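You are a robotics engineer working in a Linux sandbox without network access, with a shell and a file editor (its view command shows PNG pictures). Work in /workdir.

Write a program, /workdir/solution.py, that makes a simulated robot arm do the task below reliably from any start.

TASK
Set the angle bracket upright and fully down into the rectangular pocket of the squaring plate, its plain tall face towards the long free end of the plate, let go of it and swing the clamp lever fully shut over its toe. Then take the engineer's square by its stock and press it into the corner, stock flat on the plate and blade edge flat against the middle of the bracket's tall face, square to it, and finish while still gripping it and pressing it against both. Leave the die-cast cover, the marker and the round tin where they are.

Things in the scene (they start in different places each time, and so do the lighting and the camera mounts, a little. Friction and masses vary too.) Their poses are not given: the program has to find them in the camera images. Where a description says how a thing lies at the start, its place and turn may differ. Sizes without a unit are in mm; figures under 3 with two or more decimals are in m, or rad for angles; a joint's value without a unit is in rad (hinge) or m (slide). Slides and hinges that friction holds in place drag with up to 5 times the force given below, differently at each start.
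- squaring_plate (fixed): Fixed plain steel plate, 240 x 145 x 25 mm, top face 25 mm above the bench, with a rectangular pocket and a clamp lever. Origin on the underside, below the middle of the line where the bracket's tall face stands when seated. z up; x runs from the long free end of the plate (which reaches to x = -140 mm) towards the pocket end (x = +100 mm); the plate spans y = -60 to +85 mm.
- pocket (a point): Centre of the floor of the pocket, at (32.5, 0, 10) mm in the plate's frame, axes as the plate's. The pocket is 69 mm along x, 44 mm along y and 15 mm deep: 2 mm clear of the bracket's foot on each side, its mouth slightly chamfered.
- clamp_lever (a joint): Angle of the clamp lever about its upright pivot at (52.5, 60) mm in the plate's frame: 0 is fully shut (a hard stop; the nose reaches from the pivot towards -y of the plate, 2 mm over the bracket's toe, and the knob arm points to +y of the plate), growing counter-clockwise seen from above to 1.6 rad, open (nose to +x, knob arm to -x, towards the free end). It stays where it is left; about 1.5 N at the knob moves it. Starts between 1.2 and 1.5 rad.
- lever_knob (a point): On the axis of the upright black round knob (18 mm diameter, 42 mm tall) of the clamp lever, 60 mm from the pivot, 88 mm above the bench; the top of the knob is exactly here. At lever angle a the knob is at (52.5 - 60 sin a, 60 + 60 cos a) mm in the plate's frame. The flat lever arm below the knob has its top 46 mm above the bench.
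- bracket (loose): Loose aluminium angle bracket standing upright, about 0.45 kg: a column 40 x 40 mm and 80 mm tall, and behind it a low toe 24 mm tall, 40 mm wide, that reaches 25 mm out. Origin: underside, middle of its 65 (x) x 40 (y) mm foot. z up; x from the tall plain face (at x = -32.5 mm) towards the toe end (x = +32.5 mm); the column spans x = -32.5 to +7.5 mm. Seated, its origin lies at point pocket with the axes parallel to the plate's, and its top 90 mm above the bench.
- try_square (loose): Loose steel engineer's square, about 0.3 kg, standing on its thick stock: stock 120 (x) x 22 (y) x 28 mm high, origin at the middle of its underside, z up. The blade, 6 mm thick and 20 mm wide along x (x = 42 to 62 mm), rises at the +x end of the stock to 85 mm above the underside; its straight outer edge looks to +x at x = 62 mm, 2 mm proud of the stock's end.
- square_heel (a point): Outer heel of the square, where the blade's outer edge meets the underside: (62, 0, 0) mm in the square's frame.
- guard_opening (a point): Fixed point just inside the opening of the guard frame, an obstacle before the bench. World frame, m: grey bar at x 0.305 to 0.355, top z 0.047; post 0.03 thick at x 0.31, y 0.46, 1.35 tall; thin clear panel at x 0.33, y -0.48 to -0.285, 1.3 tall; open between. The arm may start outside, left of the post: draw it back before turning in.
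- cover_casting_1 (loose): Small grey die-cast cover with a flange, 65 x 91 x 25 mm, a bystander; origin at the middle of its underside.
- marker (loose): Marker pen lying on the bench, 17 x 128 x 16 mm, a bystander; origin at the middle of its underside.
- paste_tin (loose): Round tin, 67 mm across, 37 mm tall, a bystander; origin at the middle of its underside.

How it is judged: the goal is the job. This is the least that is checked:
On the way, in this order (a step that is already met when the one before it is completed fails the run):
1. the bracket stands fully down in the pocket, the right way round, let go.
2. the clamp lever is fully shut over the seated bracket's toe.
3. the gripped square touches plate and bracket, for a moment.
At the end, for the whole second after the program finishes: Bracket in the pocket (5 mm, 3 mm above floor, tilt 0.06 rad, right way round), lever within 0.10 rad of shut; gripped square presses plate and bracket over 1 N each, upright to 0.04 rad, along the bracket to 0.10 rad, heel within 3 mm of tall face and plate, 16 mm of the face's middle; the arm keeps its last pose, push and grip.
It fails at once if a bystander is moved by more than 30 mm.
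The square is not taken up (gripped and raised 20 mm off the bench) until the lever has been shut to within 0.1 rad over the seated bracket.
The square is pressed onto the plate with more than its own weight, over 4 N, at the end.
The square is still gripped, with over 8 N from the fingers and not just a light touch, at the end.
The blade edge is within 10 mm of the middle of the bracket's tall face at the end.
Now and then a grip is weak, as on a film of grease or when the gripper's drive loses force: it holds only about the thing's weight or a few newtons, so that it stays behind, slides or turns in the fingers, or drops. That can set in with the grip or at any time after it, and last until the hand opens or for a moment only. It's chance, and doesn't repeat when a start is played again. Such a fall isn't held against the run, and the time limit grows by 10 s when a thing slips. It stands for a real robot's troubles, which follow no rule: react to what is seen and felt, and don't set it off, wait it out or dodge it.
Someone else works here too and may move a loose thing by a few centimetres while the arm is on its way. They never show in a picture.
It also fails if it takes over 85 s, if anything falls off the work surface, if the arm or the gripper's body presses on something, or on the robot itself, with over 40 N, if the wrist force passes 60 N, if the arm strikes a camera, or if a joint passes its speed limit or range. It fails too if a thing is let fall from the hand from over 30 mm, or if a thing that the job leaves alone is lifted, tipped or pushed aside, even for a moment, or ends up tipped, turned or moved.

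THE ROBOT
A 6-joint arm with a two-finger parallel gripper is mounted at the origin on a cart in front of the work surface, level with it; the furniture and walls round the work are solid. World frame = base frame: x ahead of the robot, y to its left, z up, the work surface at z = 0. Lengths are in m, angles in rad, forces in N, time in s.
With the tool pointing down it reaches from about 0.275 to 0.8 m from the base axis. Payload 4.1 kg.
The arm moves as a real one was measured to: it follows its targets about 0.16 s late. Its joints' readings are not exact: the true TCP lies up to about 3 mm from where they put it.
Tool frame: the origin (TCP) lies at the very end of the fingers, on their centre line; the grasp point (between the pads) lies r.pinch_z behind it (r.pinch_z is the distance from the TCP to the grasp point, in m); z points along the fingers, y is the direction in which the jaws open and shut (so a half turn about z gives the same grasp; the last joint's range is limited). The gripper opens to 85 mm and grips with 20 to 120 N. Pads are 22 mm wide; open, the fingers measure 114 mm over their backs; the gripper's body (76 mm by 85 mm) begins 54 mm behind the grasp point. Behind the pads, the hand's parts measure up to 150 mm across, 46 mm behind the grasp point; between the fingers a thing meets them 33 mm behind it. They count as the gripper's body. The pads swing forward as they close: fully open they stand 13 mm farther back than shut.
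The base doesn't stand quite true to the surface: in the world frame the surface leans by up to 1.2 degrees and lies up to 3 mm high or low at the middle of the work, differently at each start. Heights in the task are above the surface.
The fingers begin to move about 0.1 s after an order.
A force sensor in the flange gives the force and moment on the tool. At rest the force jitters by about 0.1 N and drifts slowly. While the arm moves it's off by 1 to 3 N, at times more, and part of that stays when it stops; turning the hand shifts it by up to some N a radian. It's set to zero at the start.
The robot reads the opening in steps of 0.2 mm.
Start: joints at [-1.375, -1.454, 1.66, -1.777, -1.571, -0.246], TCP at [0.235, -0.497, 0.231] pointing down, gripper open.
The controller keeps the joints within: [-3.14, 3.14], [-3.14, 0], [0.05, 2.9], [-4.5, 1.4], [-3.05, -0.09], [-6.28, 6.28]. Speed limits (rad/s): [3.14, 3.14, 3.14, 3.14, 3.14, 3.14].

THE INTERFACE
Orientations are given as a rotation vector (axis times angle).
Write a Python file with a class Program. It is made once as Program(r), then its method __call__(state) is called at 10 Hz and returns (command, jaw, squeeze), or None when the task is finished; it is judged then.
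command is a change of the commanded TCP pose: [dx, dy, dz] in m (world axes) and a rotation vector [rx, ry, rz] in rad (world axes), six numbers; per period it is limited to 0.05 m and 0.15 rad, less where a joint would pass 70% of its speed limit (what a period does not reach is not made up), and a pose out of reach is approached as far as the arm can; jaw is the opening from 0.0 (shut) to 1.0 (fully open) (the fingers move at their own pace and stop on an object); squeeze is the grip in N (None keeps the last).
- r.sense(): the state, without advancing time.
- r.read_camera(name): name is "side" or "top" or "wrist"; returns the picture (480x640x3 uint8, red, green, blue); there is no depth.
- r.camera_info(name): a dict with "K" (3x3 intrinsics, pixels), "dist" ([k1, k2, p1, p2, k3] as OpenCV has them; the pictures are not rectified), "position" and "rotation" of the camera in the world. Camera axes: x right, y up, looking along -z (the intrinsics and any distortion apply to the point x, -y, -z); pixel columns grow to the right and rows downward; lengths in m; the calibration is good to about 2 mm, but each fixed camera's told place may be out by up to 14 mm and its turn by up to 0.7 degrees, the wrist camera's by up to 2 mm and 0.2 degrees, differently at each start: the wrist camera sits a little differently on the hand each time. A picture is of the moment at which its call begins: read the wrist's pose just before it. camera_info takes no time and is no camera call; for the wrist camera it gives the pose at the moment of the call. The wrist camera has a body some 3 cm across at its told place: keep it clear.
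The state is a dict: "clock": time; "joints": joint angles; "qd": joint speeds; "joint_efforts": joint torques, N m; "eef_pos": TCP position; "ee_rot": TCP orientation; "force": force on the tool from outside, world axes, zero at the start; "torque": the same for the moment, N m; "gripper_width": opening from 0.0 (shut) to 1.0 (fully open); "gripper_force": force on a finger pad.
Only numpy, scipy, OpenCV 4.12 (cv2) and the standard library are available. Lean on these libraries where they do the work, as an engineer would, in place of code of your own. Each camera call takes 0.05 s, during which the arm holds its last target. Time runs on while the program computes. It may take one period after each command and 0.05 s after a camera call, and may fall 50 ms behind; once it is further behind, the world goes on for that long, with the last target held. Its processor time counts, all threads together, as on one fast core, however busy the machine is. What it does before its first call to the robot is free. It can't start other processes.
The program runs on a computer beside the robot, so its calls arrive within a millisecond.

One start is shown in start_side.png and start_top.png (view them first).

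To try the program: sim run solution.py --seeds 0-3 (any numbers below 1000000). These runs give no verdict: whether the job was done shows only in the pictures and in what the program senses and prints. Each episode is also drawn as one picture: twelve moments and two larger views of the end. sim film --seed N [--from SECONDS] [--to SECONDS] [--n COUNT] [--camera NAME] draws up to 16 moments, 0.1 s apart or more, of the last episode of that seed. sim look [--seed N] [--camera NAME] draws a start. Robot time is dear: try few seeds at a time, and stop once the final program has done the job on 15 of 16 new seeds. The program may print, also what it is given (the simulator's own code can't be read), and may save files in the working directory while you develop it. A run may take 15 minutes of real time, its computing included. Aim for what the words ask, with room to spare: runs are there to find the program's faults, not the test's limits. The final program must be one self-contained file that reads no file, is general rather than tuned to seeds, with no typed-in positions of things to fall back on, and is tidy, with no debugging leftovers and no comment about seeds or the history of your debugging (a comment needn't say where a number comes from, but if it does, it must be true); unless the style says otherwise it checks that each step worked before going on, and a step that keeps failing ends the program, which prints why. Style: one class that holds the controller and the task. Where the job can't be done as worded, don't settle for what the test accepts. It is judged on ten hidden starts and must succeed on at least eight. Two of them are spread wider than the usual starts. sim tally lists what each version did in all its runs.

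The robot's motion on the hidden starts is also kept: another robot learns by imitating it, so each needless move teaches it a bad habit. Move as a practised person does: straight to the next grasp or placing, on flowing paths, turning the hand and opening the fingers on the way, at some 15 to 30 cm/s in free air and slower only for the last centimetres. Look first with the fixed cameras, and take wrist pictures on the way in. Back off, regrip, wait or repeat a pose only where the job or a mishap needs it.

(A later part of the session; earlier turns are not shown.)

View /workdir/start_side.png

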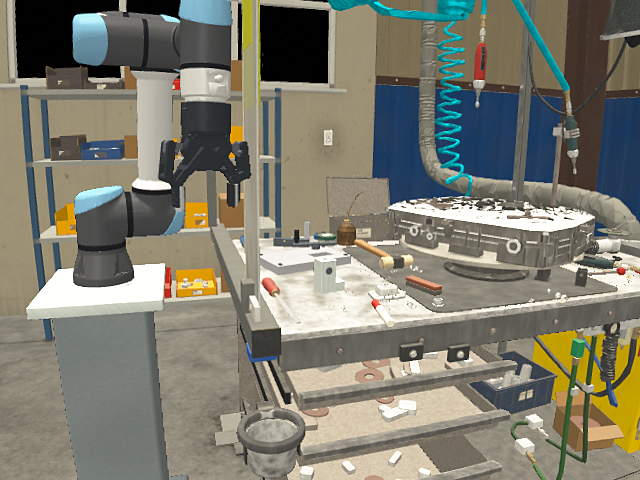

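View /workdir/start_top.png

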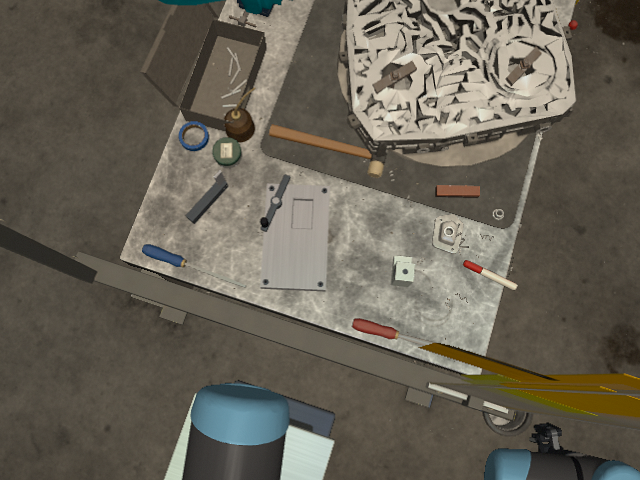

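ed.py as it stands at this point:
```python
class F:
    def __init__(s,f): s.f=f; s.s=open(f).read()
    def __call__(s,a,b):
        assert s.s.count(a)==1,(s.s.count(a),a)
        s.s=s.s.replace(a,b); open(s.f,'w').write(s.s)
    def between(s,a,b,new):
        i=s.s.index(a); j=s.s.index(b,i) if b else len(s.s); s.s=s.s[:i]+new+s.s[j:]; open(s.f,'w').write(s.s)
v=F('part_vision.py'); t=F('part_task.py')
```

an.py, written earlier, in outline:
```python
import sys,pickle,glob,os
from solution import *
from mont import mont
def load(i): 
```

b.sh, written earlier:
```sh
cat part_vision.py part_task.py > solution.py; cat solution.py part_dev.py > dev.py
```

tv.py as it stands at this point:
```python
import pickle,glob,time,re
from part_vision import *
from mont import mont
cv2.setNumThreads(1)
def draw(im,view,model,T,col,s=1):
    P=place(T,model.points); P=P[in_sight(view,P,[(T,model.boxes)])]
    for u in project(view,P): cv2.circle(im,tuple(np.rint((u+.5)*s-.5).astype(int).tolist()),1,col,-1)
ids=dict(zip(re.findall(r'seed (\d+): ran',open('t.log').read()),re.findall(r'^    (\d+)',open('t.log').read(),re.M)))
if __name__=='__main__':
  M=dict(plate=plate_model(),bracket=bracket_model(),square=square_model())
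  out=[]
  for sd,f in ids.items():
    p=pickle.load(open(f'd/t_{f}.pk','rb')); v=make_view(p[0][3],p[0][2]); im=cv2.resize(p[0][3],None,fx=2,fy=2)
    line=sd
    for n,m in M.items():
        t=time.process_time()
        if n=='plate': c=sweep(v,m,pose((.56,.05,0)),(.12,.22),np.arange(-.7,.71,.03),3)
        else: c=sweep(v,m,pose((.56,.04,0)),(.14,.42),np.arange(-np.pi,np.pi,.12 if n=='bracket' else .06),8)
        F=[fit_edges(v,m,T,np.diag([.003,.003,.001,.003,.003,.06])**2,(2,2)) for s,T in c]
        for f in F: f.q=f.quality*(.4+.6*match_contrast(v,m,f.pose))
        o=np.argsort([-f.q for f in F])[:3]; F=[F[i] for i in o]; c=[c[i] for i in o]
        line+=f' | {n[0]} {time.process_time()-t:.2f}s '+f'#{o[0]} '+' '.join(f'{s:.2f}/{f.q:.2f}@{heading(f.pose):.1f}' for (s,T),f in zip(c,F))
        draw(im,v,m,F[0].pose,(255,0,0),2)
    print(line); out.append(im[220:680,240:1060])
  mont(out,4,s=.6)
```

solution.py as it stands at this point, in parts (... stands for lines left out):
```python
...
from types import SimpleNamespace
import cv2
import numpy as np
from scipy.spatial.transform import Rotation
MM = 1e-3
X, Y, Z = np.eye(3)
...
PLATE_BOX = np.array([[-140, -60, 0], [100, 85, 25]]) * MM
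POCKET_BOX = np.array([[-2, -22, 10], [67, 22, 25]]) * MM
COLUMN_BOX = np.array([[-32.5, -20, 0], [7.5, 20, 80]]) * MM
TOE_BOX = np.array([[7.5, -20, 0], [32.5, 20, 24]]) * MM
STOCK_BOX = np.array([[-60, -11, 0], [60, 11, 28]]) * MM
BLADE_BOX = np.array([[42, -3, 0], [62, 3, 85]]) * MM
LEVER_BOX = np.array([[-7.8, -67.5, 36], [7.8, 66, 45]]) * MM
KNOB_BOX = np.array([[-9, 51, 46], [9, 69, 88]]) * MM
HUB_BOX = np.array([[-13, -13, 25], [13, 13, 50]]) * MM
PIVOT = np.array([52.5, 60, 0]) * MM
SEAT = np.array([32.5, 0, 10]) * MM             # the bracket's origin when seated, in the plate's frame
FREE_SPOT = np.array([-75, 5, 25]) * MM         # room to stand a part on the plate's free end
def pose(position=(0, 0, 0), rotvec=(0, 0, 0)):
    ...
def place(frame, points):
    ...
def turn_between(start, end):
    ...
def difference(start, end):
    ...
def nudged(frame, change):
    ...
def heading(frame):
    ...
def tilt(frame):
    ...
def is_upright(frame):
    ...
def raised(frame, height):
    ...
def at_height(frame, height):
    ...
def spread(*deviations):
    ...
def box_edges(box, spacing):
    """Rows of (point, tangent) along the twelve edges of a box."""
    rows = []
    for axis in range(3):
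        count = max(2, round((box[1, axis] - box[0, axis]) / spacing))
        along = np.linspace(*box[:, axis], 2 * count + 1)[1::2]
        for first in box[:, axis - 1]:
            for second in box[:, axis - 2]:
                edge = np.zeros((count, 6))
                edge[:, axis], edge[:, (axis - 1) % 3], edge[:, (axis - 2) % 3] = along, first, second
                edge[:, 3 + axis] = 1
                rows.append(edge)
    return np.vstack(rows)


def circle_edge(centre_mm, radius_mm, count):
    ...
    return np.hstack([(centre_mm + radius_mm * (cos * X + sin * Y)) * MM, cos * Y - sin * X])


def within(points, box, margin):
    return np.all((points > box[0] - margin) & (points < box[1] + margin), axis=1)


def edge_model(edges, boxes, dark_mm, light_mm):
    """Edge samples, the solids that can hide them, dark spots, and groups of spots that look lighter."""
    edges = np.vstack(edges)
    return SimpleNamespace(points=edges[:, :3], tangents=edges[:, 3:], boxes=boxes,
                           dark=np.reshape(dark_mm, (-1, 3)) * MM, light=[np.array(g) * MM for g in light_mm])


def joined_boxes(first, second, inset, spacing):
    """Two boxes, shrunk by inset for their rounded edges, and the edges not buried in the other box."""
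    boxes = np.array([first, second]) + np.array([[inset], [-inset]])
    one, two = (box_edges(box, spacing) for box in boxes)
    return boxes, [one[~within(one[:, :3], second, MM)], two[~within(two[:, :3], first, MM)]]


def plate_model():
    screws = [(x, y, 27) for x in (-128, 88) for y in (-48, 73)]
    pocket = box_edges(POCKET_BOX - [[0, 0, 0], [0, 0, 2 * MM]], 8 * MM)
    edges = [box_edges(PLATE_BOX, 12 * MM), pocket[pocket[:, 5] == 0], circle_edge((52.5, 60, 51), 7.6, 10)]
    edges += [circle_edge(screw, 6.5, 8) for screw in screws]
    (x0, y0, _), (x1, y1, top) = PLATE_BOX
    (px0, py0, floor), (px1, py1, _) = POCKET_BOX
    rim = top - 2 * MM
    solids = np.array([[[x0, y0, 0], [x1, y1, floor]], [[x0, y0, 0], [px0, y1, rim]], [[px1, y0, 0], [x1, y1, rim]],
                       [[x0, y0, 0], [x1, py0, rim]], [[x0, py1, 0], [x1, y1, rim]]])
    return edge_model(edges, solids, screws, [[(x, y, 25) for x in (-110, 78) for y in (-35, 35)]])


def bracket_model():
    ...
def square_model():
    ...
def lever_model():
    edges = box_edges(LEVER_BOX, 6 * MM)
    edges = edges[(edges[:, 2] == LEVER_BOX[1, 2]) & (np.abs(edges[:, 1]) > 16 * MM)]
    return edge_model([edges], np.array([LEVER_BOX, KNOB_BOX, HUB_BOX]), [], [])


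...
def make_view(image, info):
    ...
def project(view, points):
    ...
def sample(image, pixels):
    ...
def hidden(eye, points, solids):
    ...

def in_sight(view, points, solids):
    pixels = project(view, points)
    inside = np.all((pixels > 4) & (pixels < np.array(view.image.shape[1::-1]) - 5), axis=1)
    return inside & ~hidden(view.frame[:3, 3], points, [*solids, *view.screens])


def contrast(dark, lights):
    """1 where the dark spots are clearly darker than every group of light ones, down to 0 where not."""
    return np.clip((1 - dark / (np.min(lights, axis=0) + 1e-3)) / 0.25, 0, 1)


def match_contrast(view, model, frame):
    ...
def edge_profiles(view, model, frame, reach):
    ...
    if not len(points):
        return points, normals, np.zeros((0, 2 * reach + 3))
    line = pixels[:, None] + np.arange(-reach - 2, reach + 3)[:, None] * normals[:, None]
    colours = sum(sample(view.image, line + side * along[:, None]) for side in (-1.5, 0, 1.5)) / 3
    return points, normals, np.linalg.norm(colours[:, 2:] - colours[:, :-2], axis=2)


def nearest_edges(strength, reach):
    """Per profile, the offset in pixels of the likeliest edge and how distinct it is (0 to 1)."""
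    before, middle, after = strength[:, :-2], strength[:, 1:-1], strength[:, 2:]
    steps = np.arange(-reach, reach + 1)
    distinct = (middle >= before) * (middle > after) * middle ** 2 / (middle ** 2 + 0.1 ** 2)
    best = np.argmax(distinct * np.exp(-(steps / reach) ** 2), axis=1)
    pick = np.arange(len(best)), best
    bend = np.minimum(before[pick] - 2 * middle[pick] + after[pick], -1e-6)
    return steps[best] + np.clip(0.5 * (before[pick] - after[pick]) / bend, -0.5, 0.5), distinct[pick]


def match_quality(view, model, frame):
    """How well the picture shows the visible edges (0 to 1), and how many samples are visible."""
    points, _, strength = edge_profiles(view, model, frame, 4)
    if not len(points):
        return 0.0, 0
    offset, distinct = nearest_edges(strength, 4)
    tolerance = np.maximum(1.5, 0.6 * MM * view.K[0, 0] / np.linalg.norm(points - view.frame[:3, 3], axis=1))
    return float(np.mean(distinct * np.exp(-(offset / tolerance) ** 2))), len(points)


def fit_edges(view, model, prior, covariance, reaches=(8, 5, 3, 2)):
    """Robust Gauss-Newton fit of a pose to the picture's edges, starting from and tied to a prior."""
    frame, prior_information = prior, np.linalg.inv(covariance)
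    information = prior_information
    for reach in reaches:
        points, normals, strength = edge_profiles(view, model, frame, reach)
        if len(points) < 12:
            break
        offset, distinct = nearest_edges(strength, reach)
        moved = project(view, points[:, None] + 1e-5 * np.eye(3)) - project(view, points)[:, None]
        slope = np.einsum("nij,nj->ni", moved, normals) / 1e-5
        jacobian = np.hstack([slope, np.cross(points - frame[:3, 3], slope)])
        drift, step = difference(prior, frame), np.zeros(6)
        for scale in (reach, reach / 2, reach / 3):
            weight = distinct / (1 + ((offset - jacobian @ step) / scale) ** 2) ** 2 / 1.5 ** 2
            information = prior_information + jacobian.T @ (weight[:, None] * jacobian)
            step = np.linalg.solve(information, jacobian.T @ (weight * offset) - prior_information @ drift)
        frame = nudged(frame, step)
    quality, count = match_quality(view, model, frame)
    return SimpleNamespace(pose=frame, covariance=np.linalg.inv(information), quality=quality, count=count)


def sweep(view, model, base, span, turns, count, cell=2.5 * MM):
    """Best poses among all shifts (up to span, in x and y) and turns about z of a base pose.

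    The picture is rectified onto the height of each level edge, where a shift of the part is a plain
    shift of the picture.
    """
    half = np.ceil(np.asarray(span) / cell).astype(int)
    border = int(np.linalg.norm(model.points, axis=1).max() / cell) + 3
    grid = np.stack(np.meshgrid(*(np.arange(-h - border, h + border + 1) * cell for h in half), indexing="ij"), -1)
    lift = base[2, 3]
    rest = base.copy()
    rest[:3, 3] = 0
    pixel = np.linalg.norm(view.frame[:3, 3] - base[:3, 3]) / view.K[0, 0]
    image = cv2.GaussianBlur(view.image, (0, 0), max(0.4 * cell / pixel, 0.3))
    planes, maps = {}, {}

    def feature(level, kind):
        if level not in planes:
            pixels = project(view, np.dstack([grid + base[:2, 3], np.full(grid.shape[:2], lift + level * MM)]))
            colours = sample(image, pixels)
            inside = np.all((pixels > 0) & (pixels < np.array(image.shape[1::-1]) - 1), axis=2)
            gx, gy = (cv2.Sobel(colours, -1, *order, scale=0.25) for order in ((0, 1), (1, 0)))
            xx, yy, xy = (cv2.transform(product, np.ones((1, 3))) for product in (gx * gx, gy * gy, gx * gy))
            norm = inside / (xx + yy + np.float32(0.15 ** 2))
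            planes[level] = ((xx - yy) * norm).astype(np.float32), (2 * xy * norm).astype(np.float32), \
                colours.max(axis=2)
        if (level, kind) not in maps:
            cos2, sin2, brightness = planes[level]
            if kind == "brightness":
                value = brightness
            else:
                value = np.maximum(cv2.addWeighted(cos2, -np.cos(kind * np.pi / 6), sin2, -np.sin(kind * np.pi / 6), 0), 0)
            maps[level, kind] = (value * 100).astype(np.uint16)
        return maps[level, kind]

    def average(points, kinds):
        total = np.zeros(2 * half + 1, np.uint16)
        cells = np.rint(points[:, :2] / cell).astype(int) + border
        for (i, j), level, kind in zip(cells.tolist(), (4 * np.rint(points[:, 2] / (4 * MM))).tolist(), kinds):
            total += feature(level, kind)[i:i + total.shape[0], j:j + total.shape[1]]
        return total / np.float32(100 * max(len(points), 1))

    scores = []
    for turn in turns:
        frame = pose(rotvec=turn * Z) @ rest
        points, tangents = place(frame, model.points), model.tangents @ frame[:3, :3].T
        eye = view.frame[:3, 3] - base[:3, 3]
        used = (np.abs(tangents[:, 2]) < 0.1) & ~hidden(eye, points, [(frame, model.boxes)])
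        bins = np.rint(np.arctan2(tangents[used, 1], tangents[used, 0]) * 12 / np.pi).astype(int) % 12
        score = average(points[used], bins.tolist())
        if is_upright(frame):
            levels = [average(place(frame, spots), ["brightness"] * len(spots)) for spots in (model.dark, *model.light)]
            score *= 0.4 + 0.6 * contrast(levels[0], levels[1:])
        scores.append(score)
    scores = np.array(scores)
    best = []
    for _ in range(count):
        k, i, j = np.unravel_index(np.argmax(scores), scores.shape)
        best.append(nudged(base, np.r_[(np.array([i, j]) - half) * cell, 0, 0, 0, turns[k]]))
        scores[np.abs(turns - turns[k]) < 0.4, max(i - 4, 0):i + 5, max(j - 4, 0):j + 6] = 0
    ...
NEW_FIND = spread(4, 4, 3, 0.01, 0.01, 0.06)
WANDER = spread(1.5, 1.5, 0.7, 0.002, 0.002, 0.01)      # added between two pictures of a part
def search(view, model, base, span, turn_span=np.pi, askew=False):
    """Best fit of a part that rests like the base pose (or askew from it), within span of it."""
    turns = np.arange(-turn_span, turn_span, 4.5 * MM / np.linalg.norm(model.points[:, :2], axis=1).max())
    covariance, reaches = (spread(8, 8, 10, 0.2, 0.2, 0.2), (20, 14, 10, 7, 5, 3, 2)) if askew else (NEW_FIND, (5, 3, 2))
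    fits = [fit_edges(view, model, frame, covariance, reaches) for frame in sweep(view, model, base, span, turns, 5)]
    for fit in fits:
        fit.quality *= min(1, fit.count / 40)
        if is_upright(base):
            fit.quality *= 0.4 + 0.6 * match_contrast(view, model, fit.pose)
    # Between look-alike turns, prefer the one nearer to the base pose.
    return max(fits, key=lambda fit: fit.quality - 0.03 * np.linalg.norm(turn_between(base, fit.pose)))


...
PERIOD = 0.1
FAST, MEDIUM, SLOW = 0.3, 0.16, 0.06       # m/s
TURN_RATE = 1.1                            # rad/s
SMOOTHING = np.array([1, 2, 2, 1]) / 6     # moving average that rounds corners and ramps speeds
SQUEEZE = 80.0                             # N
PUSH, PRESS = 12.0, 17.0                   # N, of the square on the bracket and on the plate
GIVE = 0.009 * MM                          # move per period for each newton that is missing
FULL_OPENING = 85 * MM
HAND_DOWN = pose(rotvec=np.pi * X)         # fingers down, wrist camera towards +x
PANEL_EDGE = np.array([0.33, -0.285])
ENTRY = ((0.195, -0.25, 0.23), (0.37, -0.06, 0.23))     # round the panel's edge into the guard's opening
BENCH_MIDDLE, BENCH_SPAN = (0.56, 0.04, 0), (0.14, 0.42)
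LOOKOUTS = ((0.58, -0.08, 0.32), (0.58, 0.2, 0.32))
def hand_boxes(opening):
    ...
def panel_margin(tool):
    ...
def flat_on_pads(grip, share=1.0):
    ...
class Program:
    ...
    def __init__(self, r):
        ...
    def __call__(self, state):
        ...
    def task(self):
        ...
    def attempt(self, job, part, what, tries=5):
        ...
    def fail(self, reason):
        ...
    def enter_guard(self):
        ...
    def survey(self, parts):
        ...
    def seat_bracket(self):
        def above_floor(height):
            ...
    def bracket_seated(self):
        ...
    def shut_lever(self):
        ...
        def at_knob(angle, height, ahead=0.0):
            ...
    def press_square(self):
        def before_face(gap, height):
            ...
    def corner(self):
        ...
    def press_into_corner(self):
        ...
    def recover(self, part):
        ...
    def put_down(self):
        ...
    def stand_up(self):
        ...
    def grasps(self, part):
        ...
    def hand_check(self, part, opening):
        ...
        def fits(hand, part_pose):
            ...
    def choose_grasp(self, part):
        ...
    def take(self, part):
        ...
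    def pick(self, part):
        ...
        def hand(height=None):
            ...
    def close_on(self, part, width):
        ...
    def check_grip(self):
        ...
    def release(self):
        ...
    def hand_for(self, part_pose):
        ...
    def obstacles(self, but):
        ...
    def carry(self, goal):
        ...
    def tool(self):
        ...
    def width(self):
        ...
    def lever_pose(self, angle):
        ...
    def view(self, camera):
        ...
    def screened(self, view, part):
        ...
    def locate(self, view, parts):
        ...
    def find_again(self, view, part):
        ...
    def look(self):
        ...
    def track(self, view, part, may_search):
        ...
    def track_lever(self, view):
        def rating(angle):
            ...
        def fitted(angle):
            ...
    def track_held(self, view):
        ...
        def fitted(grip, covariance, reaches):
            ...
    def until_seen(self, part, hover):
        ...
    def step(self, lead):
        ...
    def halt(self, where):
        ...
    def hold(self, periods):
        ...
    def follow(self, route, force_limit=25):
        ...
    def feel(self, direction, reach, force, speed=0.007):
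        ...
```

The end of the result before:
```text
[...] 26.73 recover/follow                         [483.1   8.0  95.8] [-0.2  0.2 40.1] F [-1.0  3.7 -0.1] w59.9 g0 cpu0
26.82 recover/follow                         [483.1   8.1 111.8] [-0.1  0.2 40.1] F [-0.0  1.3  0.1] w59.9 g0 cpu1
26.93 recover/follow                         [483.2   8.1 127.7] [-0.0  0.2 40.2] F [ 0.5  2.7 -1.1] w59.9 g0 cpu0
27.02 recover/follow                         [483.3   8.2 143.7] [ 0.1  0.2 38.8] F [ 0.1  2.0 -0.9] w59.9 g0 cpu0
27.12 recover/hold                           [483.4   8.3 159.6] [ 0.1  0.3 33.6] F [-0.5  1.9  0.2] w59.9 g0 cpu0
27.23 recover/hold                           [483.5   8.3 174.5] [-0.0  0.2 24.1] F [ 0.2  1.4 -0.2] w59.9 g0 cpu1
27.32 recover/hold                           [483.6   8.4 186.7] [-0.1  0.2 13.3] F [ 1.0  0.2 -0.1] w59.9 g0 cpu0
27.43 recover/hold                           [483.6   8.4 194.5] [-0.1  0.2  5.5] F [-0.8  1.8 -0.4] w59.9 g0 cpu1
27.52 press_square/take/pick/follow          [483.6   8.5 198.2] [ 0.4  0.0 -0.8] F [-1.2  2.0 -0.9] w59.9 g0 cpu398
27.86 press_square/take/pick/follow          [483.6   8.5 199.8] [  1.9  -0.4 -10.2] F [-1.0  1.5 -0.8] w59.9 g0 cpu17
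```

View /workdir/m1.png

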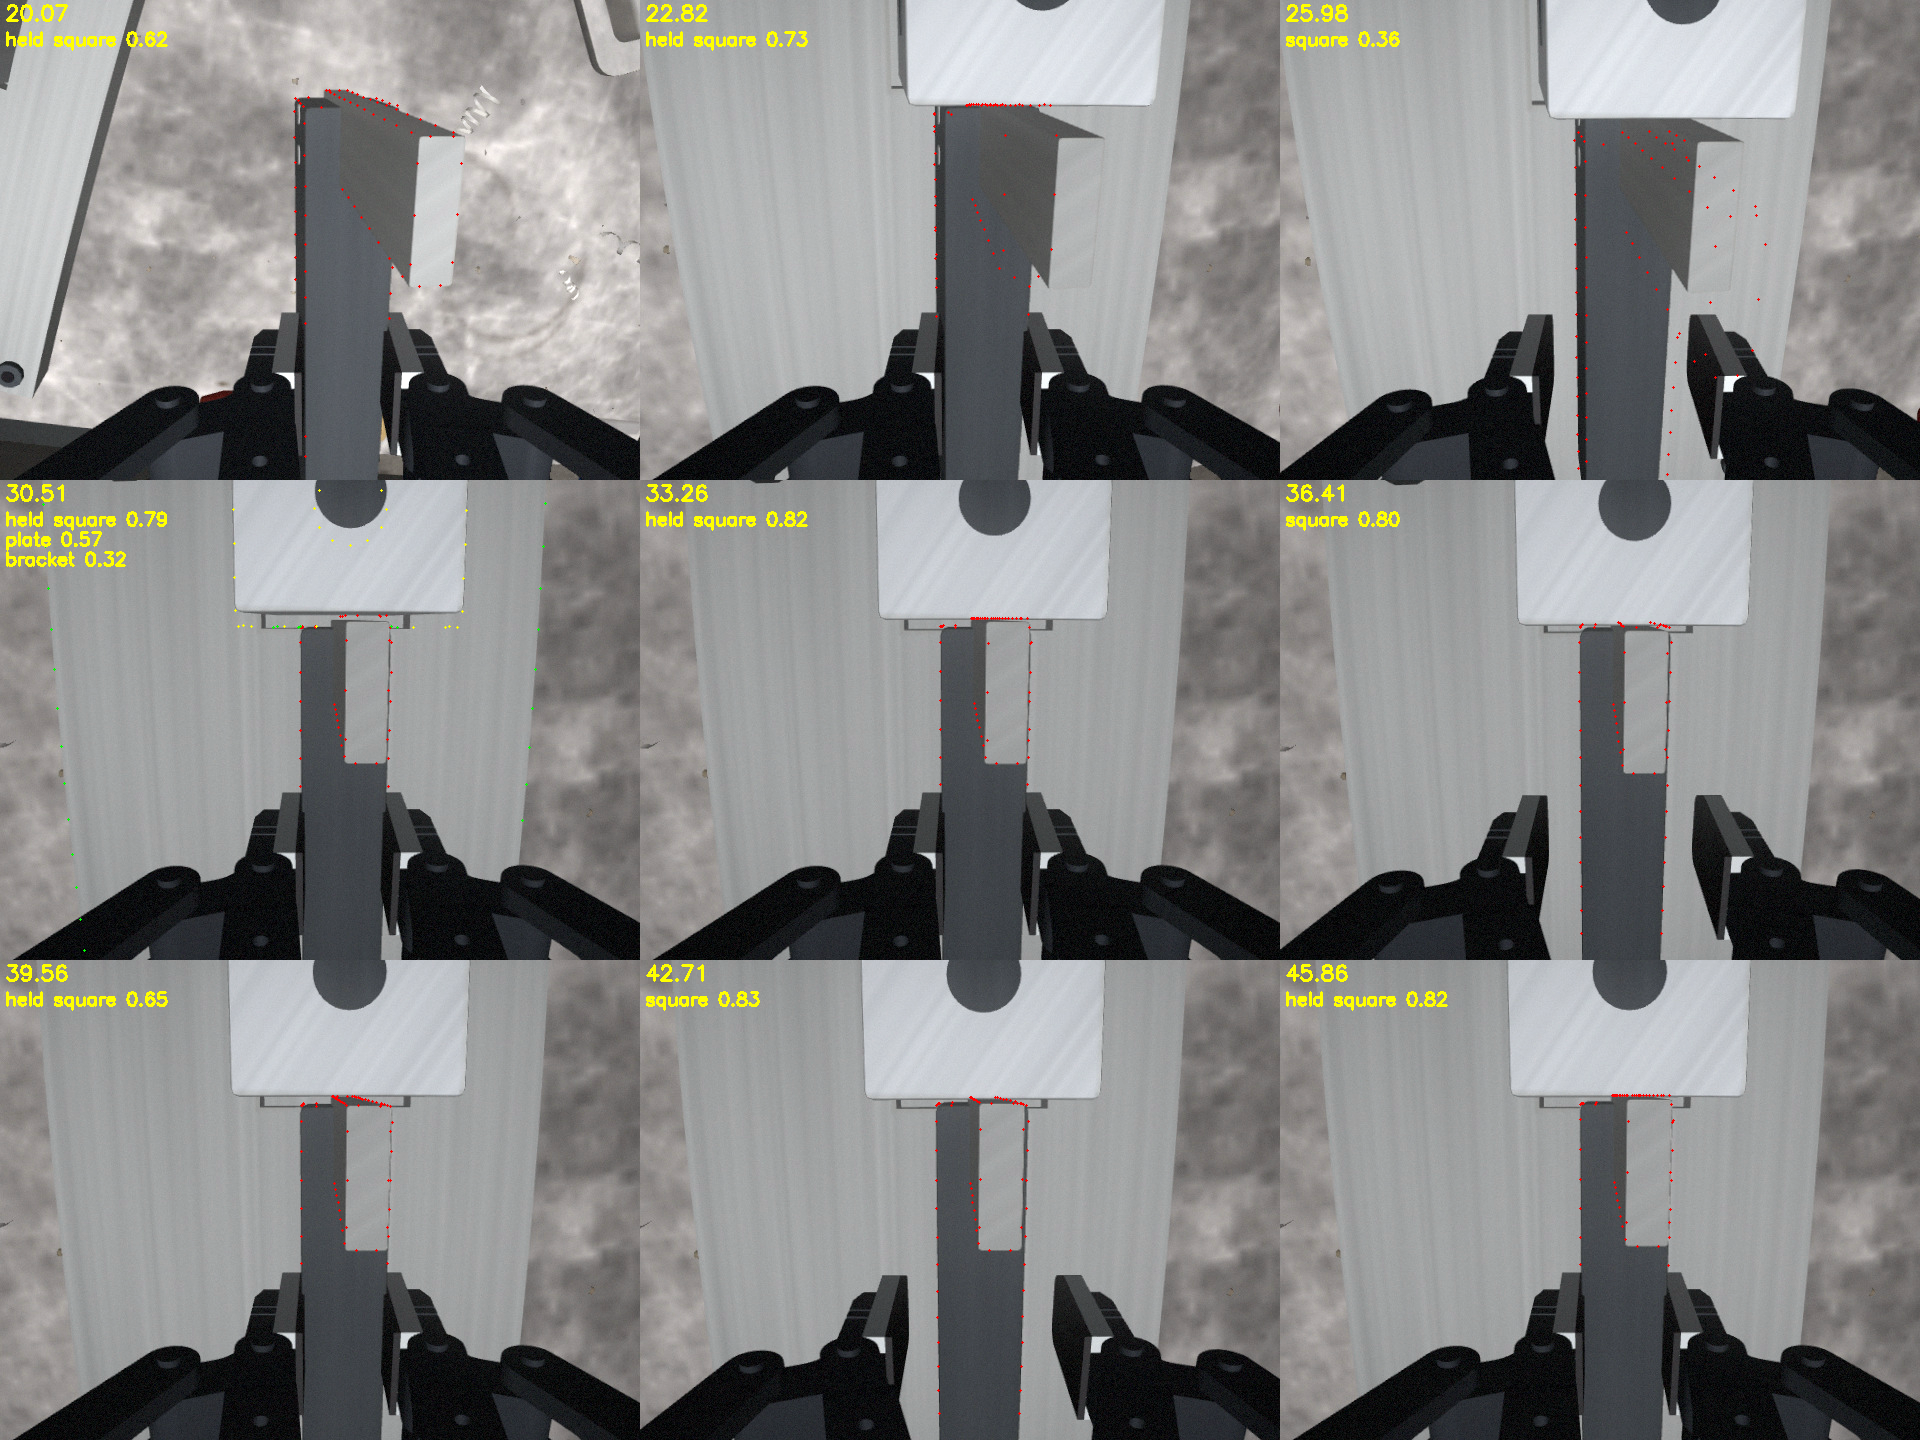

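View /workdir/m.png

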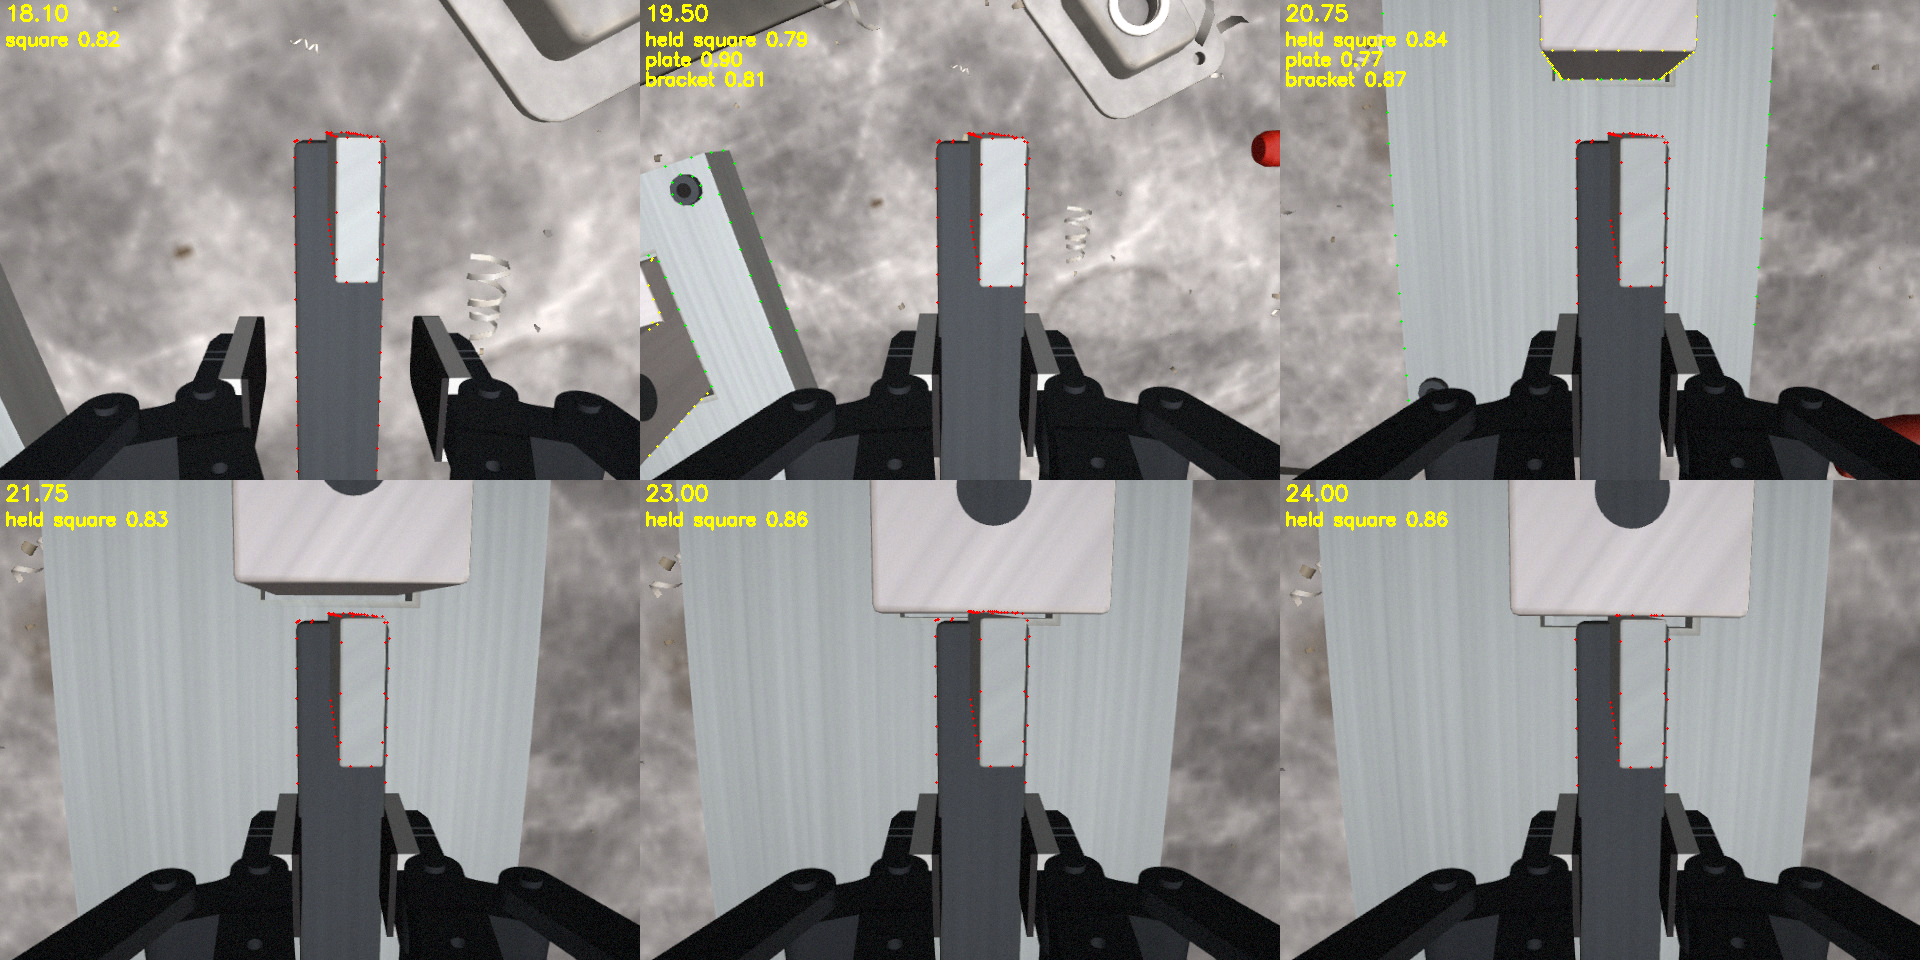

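```bash
cd /workdir; python3 - <<'E'
from ed import *
v("count = max(2, round(","count = max(5, round(")
v.between("def edge_model","def joined_boxes",'''def edge_model(edges, boxes, dark_mm=(), light_mm=()):
    """Edge samples, the solids that can hide them, dark spots, and groups of spots that look lighter."""
    edges = np.vstack(edges)
    shades = [np.array(spots) * MM for spots in (dark_mm, *light_mm) if len(spots)]
    return SimpleNamespace(points=edges[:, :3], tangents=edges[:, 3:], boxes=boxes, shades=shades)


''')
v("edge_model(edges, solids, screws, [[(x, y, 25) for x in (-110, 78) for y in (-35, 35)]])","edge_model(edges, solids)")
v("KNOB_BOX, HUB_BOX]), [], [])","KNOB_BOX, HUB_BOX]))")
v("box_edges(PLATE_BOX, 12 * MM)","outline[outline[:, 5] == 0]")
v("    pocket = box_edges(POCKET_BOX","    outline = box_edges(PLATE_BOX, 12 * MM)\n    pocket = box_edges(POCKET_BOX")
v.between("def contrast","def nearest_edges",'''def contrast(levels):
    """1 where the dark spots (first level) are clearly darker than all groups of light ones, down to 0.4."""
    return 0.4 + 0.6 * np.clip((1 - levels[0] / (np.min(levels[1:], axis=0) + 1e-3)) / 0.25, 0, 1)


def match_contrast(view, model, frame):
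    groups = [place(frame, spots) for spots in model.shades]
    groups = [spots[in_sight(view, spots, [])] for spots in groups]
    levels = [sample(view.image, project(view, spots)[None]).max(axis=2).mean() for spots in groups if len(spots)]
    return float(contrast(levels)) if len(levels) > 1 and len(groups[0]) else 0.7


def edge_profiles(view, model, frame, reach):
    """The visible edge samples: points, picture normals, weights, and edge strength along the normals."""
    points, tangents = place(frame, model.points), model.tangents @ frame[:3, :3].T
    seen = in_sight(view, points, [(frame, model.boxes)])
    points, tangents = points[seen], tangents[seen]
    rays = points - view.frame[:3, 3]
    weights = 1 - np.sum(rays * tangents, axis=1) ** 2 / np.sum(rays ** 2, axis=1)      # low when seen end-on
    pixels = project(view, points)
    along = project(view, points + tangents * MM) - pixels
    along /= np.linalg.norm(along, axis=1, keepdims=True) + 1e-9
    normals = along[:, ::-1] * [1, -1]
    if not len(points):
        return points, normals, weights, np.zeros((0, 2 * reach + 3))
    line = pixels[:, None] + np.arange(-reach - 2, reach + 3)[:, None] * normals[:, None]
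    colours = sum(sample(view.image, line + side * along[:, None]) for side in (-1.5, 0, 1.5)) / 3
    return points, normals, weights, np.linalg.norm(colours[:, 2:] - colours[:, :-2], axis=2)


''')
v("    points, _, strength = edge_profiles","    points, _, weights, strength = edge_profiles")
v("float(np.mean(distinct * np.exp(-(offset / tolerance) ** 2))), len(points)","weights @ (distinct * np.exp(-(offset / tolerance) ** 2)) / weights.sum(), weights.sum()")
v("        points, normals, strength = edge","        points, normals, weights, strength = edge")
v("weight = distinct / (1","weight = weights * distinct / (1")
v('''            inside = np.all((pixels > 0) & (pixels < np.array(image.shape[1::-1]) - 1), axis=2)
''','''            inside = sample(clear, pixels) > 0.9
''')
v("    planes, maps = {}, {}\n","    clear = clear_pixels(view)\n    planes, maps = {}, {}\n")
v("def sweep(",'''def clear_pixels(view):
    """1 inside the picture where none of the screens stands in front, else 0."""
    clear = np.pad(np.ones(np.array(view.image.shape[:2]) - 4, np.float32), 2)
    for frame, boxes in view.screens:
        for box in boxes:
            corners = np.stack(np.meshgrid(*box.T), axis=-1).reshape(-1, 3)
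            cv2.fillConvexPoly(clear, cv2.convexHull(project(view, place(frame, corners)).astype(np.int32)), 0)
    return clear


def sweep(''')
v.between("        if is_upright(frame):","        scores.append",'''        if model.shades and is_upright(frame):
            score *= contrast([average(place(frame, spots), ["brightness"] * len(spots)) for spots in model.shades])
''')
v("max(j - 4, 0):j + 6]","max(j - 4, 0):j + 5]")
t.between("    for fit in fits:\n        fit.quality *= min","\n\n# -----",'''    for fit in fits:
        if model.shades and is_upright(base):
            fit.quality *= match_contrast(view, model, fit.pose)
        # Between look-alike turns, the one nearer to the base pose is preferred.
        fit.evidence = (fit.quality - 0.4) * fit.count * (1 - 0.06 * np.linalg.norm(turn_between(base, fit.pose)))
    return max(fits, key=lambda fit: fit.evidence)
''')
E
sh b.sh
cat > reg.py <<'E'
from an import *
import time
from tv import ids
cv2.setNumThreads(1)
M=dict(plate=plate_model(),bracket=bracket_model(),square=square_model())
if 'top' in sys.argv:
  ims=[(sd,pickle.load(open(f'd/t_{f}.pk','rb'))[0][2:]) for sd,f in ids.items()]
  for f in glob.glob('d/r_*'):
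    if f[4:-3] not in ids.values(): V=load(f[4:-3])[1]; ims.append((f[4:-3],(V[0]['ci'],V[0]['im'])))
  for sd,(ci,im) in ims:
    v=make_view(im,ci); o=[sd]; t=time.process_time()
    for n,a in (('plate',((.12,.22),.8)),('bracket',(BENCH_SPAN,)),('square',(BENCH_SPAN,))):
        f=search(v,M[n],pose(BENCH_MIDDLE),*a); o.append(f'{n[0]} q{f.quality:.2f} n{f.count:.0f} {f.pose[0,3]:.2f} {f.pose[1,3]:5.2f} @{heading(f.pose):4.1f} |')
    print(*o,round(time.process_time()-t,2))
else:
  rng=np.random.default_rng(0); tot={}
  for f in sorted(glob.glob('d/r_*')):
    L,V=load(f[4:-3])
    for n in M:
        # truth: the last tracked pose before the first grip (plate: before the lever)
        if n=='plate': tr=[l for l in L if 'seat' in l['where']][-1]; t0=5; t1=tr['st']['clock']-3
        else:
            c=[l for l in L if l['grip'] is not None and ('seat' if n=='bracket' else 'press') in l['where']]
            if not c: continue
            tr=L[[l is c[0] for l in L].index(True)-1]; t1=tr['st']['clock']; t0=3.6 if n=='bracket' else t1-12
        T=tr[n]; o=[]
        for v in V:
            if v['n']!='wrist' or not t0<v['st']['clock']<t1: continue
            fs=[x for x in v['fits'] if x[0]==n]
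            if not fs: continue
            view=make_view(v['im'],v['ci']); view.screens=fs[0][4]
            base=nudged(pose(T[:3,3]*[1,1,0],heading(T)*Z),np.r_[rng.uniform(-.025,.025,2),0,0,0,rng.uniform(-.04,.04)])
            px=project(view,place(base,M[n].points)); sh=np.mean(np.all((px>0)&(px<(640,480)),axis=1))
            if sh<(.45 if n=='plate' else .7) or view.frame[2,3]<.17: continue
            t=time.process_time(); fit=search(view,M[n],base,(.06,.06),.12 if n=='plate' else np.pi); t=time.process_time()-t
            d=difference(T,fit.pose); ok=np.linalg.norm(d[:2])<.006 and abs(d[5])<.05
            acc=fit.quality>.55 and fit.count>=25
            k=(n,ok,bool(acc)); tot[k]=tot.get(k,0)+1
            o.append(('' if ok else 'X')+f'{fit.quality:.2f}/{fit.count:.0f}')
        print(f[4:-3],n,*o[:14],f'{t:.2f}s')
  print(sorted(tot.items()))
E
export OMP_NUM_THREADS=1 OPENBLAS_NUM_THREADS=1; python3 reg.py top > o1 & python3 reg.py; wait; cat o1
```

```text
2402265 plate 0.68/49 0.57/68 0.08s
2402265 bracket 0.88/69 0.87/68 0.87/68 0.82/67 0.87/61 0.09s
2402265 square 0.86/69 X0.62/45 0.72/59 X0.53/75 0.76/85 0.84/68 0.77/68 0.82/67 0.91/58 0.09s
2407000 plate 0.80/75 0.83/104 0.06s
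2407000 bracket 0.91/69 0.92/68 0.93/68 0.94/67 0.93/67 X0.70/37 0.06s
2407000 square 0.87/77 0.91/73 0.82/85 0.87/68 0.87/68 0.80/66 0.80/52 0.09s
2630510 plate 0.73/63 0.73/88 0.07s
2630510 bracket 0.94/82 0.94/82 0.95/69 0.95/68 0.95/68 0.94/67 0.94/66 0.08s
2630510 square X0.67/39 0.80/79 0.82/80 0.52/85 0.74/68 0.71/76 0.76/82 0.92/78 0.94/59 X0.72/59 0.11s
2660678 plate 0.11s
2660678 bracket 0.83/59 0.80/66 0.81/65 0.07s
2660678 square X0.36/11 X0.28/58 X0.63/42 X0.53/76 0.86/78 0.84/73 0.83/69 0.83/71 0.83/77 0.85/81 0.12s
2680513 plate 0.75/91 0.09s
2680513 bracket 0.93/75 0.91/69 0.91/68 0.92/68 0.93/67 0.93/67 0.92/59 0.07s
2680513 square 0.81/81 0.89/69 0.64/84 0.83/68 0.81/69 0.79/68 0.78/59 0.12s
2683675 plate 0.60/99 0.84/96 0.08s
2683675 bracket 0.83/68 0.83/68 0.83/67 0.79/67 0.83/59 0.09s
2683675 square 0.86/81 0.89/68 0.73/84 0.69/68 0.67/67 0.68/66 X0.75/38 0.14s
2765182 plate 0.14s
2765182 bracket 0.82/82 0.86/69 0.88/69 0.87/68 0.87/67 0.86/67 0.83/59 0.09s
2765182 square 0.69/74 0.84/84 0.75/69 0.87/68 0.87/67 0.14s
2774747 plate 0.49/29 0.55/32 X0.20/90 0.78/28 0.77/28 0.78/28 X0.13/84 0.80/27 0.79/27 0.75/27 0.68/27 0.73/46 0.65/45 0.58/44 0.08s
2774747 bracket 0.43/38 0.74/66 0.65/62 0.84/61 0.84/60 0.85/59 0.86/59 0.09s
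2774747 square X0.07/46 X0.31/51 X0.54/77 X0.64/70 X0.66/69 X0.65/69 0.81/77 0.66/77 0.67/77 0.73/77 0.70/77 0.75/83 0.78/79 0.86/76 0.15s
2780625 plate 0.15s
2780625 bracket 0.85/68 0.86/68 0.87/67 0.85/59 0.09s
2780625 square X0.65/38 0.66/72 0.63/73 0.82/73 0.73/60 X0.73/50 0.73/48 0.84/46 0.83/48 0.88/41 0.87/41 0.70/70 0.70/70 0.71/69 0.14s
2916192 plate 0.14s
2916192 bracket 0.83/68 0.81/67 0.81/66 0.83/65 0.84/65 0.07s
2916192 square X0.40/11 X0.35/35 0.67/72 0.86/70 0.86/68 0.73/68 0.74/67 0.93/59 0.12s
2970599 plate 0.12s
2970599 bracket X0.29/40 0.84/43 0.88/48 0.92/46 0.92/46 0.94/46 0.93/46 0.07s
2970599 square X0.14/29 0.83/67 0.68/85 0.87/86 0.88/84 0.86/67 0.74/66 X0.78/39 0.12s
2987040 plate 0.87/79 0.08s
2987040 bracket 0.90/67 0.91/76 0.88/69 0.88/68 0.88/67 X0.75/45 X0.72/37 0.07s
2987040 square 0.89/76 0.87/79 0.84/84 0.86/68 0.84/67 0.71/65 0.12s
3004849 plate 0.12s
3004849 bracket X0.72/46 X0.69/45 X0.71/45 X0.42/38 0.07s
3004849 square X0.63/34 0.91/84 0.89/70 0.89/68 0.88/68 0.88/66 0.93/58 0.12s
3009765 plate 0.12s
3009765 bracket 0.81/48 0.84/57 0.07s
3009765 square X0.66/29 X0.56/52 0.80/77 0.85/84 0.88/69 0.85/68 0.84/67 X0.78/47 0.91/56 0.12s
3074582 plate 0.75/80 0.07s
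3074582 bracket 0.92/75 0.88/69 0.88/68 0.88/68 0.89/67 0.88/66 0.87/59 0.07s
3074582 square 0.81/83 0.83/81 0.84/70 0.76/66 0.77/67 X0.56/51 0.12s
3105201 plate 0.12s
3105201 bracket 0.84/69 0.81/69 0.81/68 0.80/68 0.82/67 0.57/66 0.05s
3105201 square 0.51/80 0.81/74 0.82/76 0.82/85 0.72/68 0.74/68 0.86/66 0.09s
3171297 plate 0.63/108 0.06s
3171297 bracket 0.80/82 0.79/82 0.86/77 0.85/69 0.86/69 0.85/69 0.85/68 0.86/68 0.85/67 0.82/59 0.07s
3171297 square X0.70/43 0.77/81 0.83/79 X0.54/83 0.89/69 0.87/70 0.89/68 0.87/84 0.86/76 0.08s
[(('bracket', np.False_, False), 2), (('bracket', np.False_, True), 6), (('bracket', np.True_, False), 1), (('bracket', np.True_, True), 90), (('plate', np.False_, False), 2), (('plate', np.True_, False), 1), (('plate', np.True_, True), 25), (('square', np.False_, False), 12), (('square', np.False_, True), 18), (('square', np.True_, False), 4), (('square', np.True_, True), 119)]
2 p q0.70 n177 0.58  0.04 @ 0.3 | b q0.93 n74 0.51  0.30 @-0.0 | s q0.89 n83 0.62 -0.13 @-0.3 | 0.52
3 p q0.70 n178 0.53  0.01 @ 0.0 | b q0.92 n75 0.51  0.16 @-0.4 | s q0.85 n83 0.55 -0.18 @ 0.1 | 0.6
4 p q0.67 n179 0.55 -0.02 @-0.1 | b q0.86 n73 0.62  0.26 @ 0.1 | s q0.82 n83 0.49 -0.30 @-0.4 | 0.65
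5 p q0.75 n175 0.58  0.13 @-0.0 | b q0.86 n72 0.56  0.31 @ 0.3 | s q0.88 n83 0.58 -0.18 @-0.1 | 0.62
6 p q0.74 n178 0.57  0.01 @-0.0 | b q0.84 n75 0.53 -0.24 @ 0.7 | s q0.87 n83 0.54  0.35 @-0.1 | 0.63
7 p q0.67 n178 0.56 -0.05 @-0.3 | b q0.86 n74 0.54 -0.19 @-0.3 | s q0.78 n82 0.54  0.26 @-0.1 | 0.6
8 p q0.73 n167 0.58 -0.02 @ 0.1 | b q0.89 n74 0.62 -0.15 @ 0.5 | s q0.93 n79 0.51  0.18 @-0.6 | 0.55
9 p q0.72 n177 0.59  0.03 @-0.0 | b q0.89 n74 0.52 -0.20 @-0.6 | s q0.82 n83 0.60  0.27 @-0.1 | 0.58
10 p q0.73 n177 0.60 -0.00 @-0.2 | b q0.87 n74 0.57  0.24 @ 0.0 | s q0.73 n84 0.50 -0.22 @ 0.1 | 0.6
11 p q0.73 n177 0.55  0.06 @-0.0 | b q0.88 n74 0.50 -0.13 @-0.4 | s q0.93 n80 0.49  0.35 @-0.5 | 0.63
12 p q0.78 n177 0.57  0.02 @-0.0 | b q0.87 n74 0.51 -0.16 @-0.1 | s q0.89 n82 0.57  0.20 @-0.1 | 0.61
13 p q0.75 n177 0.60  0.03 @-0.0 | b q0.80 n72 0.54  0.38 @ 0.6 | s q0.76 n82 0.60 -0.21 @ 0.4 | 0.54
14 p q0.74 n176 0.56  0.07 @-0.1 | b q0.76 n73 0.62 -0.10 @ 0.2 | s q0.85 n82 0.51  0.39 @ 0.1 | 0.52
15 p q0.74 n176 0.60  0.01 @ 0.2 | b q0.88 n74 0.56  0.20 @-0.1 | s q0.87 n85 0.56 -0.24 @-0.4 | 0.58
16 p q0.73 n177 0.58  0.01 @-0.3 | b q0.88 n73 0.56  0.34 @ 0.3 | s q0.78 n82 0.50 -0.26 @ 0.5 | 0.56
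17 p q0.67 n179 0.54  0.01 @-0.3 | b q0.86 n74 0.55 -0.14 @ 0.5 | s q0.88 n80 0.48  0.23 @-0.5 | 0.54
18 p q0.71 n175 0.58  0.07 @-0.1 | b q0.89 n74 0.61 -0.20 @ 0.5 | s q0.87 n83 0.55  0.32 @-0.2 | 0.5
19 p q0.74 n175 0.59  0.13 @-0.2 | b q0.90 n73 0.58  0.32 @ 0.1 | s q0.82 n83 0.58 -0.12 @-0.4 | 0.52
20 p q0.72 n177 0.60 -0.02 @-0.1 | b q0.73 n73 0.58  0.20 @ 0.2 | s q0.92 n83 0.61 -0.16 @-0.1 | 0.5
21 p q0.38 n161 0.52 -0.16 @-0.0 | b q0.45 n82 0.44 -0.04 @ 2.1 | s q0.65 n83 0.53 -0.20 @ 0.1 | 0.55
22 p q0.72 n168 0.57 -0.05 @ 0.1 | b q0.90 n75 0.50 -0.31 @ 0.3 | s q0.91 n82 0.54  0.17 @-0.3 | 0.52
23 p q0.70 n177 0.57  0.00 @-0.0 | b q0.80 n75 0.53 -0.32 @ 0.3 | s q0.91 n82 0.57  0.31 @ 0.2 | 0.48
24 p q0.68 n178 0.53  0.00 @-0.1 | b q0.85 n74 0.50 -0.15 @ 0.0 | s q0.88 n83 0.52  0.38 @-0.0 | 0.45
25 p q0.60 n168 0.56 -0.03 @ 0.1 | b q0.86 n74 0.47 -0.19 @-0.0 | s q0.86 n82 0.58  0.22 @-0.5 | 0.57
3105201 p q0.68 n179 0.56 -0.02 @-0.1 | b q0.90 n72 0.48  0.28 @-0.4 | s q0.83 n82 0.52 -0.22 @ 0.3 | 0.56
2630510 p q0.66 n177 0.55  0.03 @-0.1 | b q0.92 n76 0.63  0.31 @-0.5 | s q0.79 n83 0.53 -0.18 @ 0.3 | 0.54
2402265 p q0.69 n175 0.60 -0.00 @-0.3 | b q0.88 n74 0.47  0.17 @-0.0 | s q0.83 n83 0.55 -0.13 @ 0.3 | 0.61
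2987040 p q0.69 n166 0.61 -0.00 @ 0.2 | b q0.83 n72 0.58  0.34 @ 0.7 | s q0.90 n83 0.62 -0.13 @-0.3 | 0.62
2774747 p q0.68 n167 0.58 -0.08 @ 0.2 | b q0.81 n74 0.49 -0.26 @-0.3 | s q0.85 n83 0.57  0.19 @-0.7 | 0.59
2407000 p q0.75 n177 0.57 -0.03 @-0.1 | b q0.88 n74 0.49  0.32 @ 0.1 | s q0.92 n84 0.58 -0.18 @-0.4 | 0.6
2970599 p q0.62 n166 0.62  0.00 @ 0.3 | b q0.84 n74 0.50 -0.27 @-0.3 | s q0.78 n82 0.54  0.26 @ 0.2 | 0.51
2780625 p q0.71 n178 0.53  0.04 @ 0.2 | b q0.86 n73 0.62 -0.17 @ 0.3 | s q0.81 n82 0.52  0.37 @ 0.1 | 0.47
3004849 p q0.60 n177 0.58  0.03 @ 0.2 | b q0.86 n62 0.60 -0.18 @-0.2 | s q0.89 n80 0.54  0.27 @-0.5 | 0.47
```

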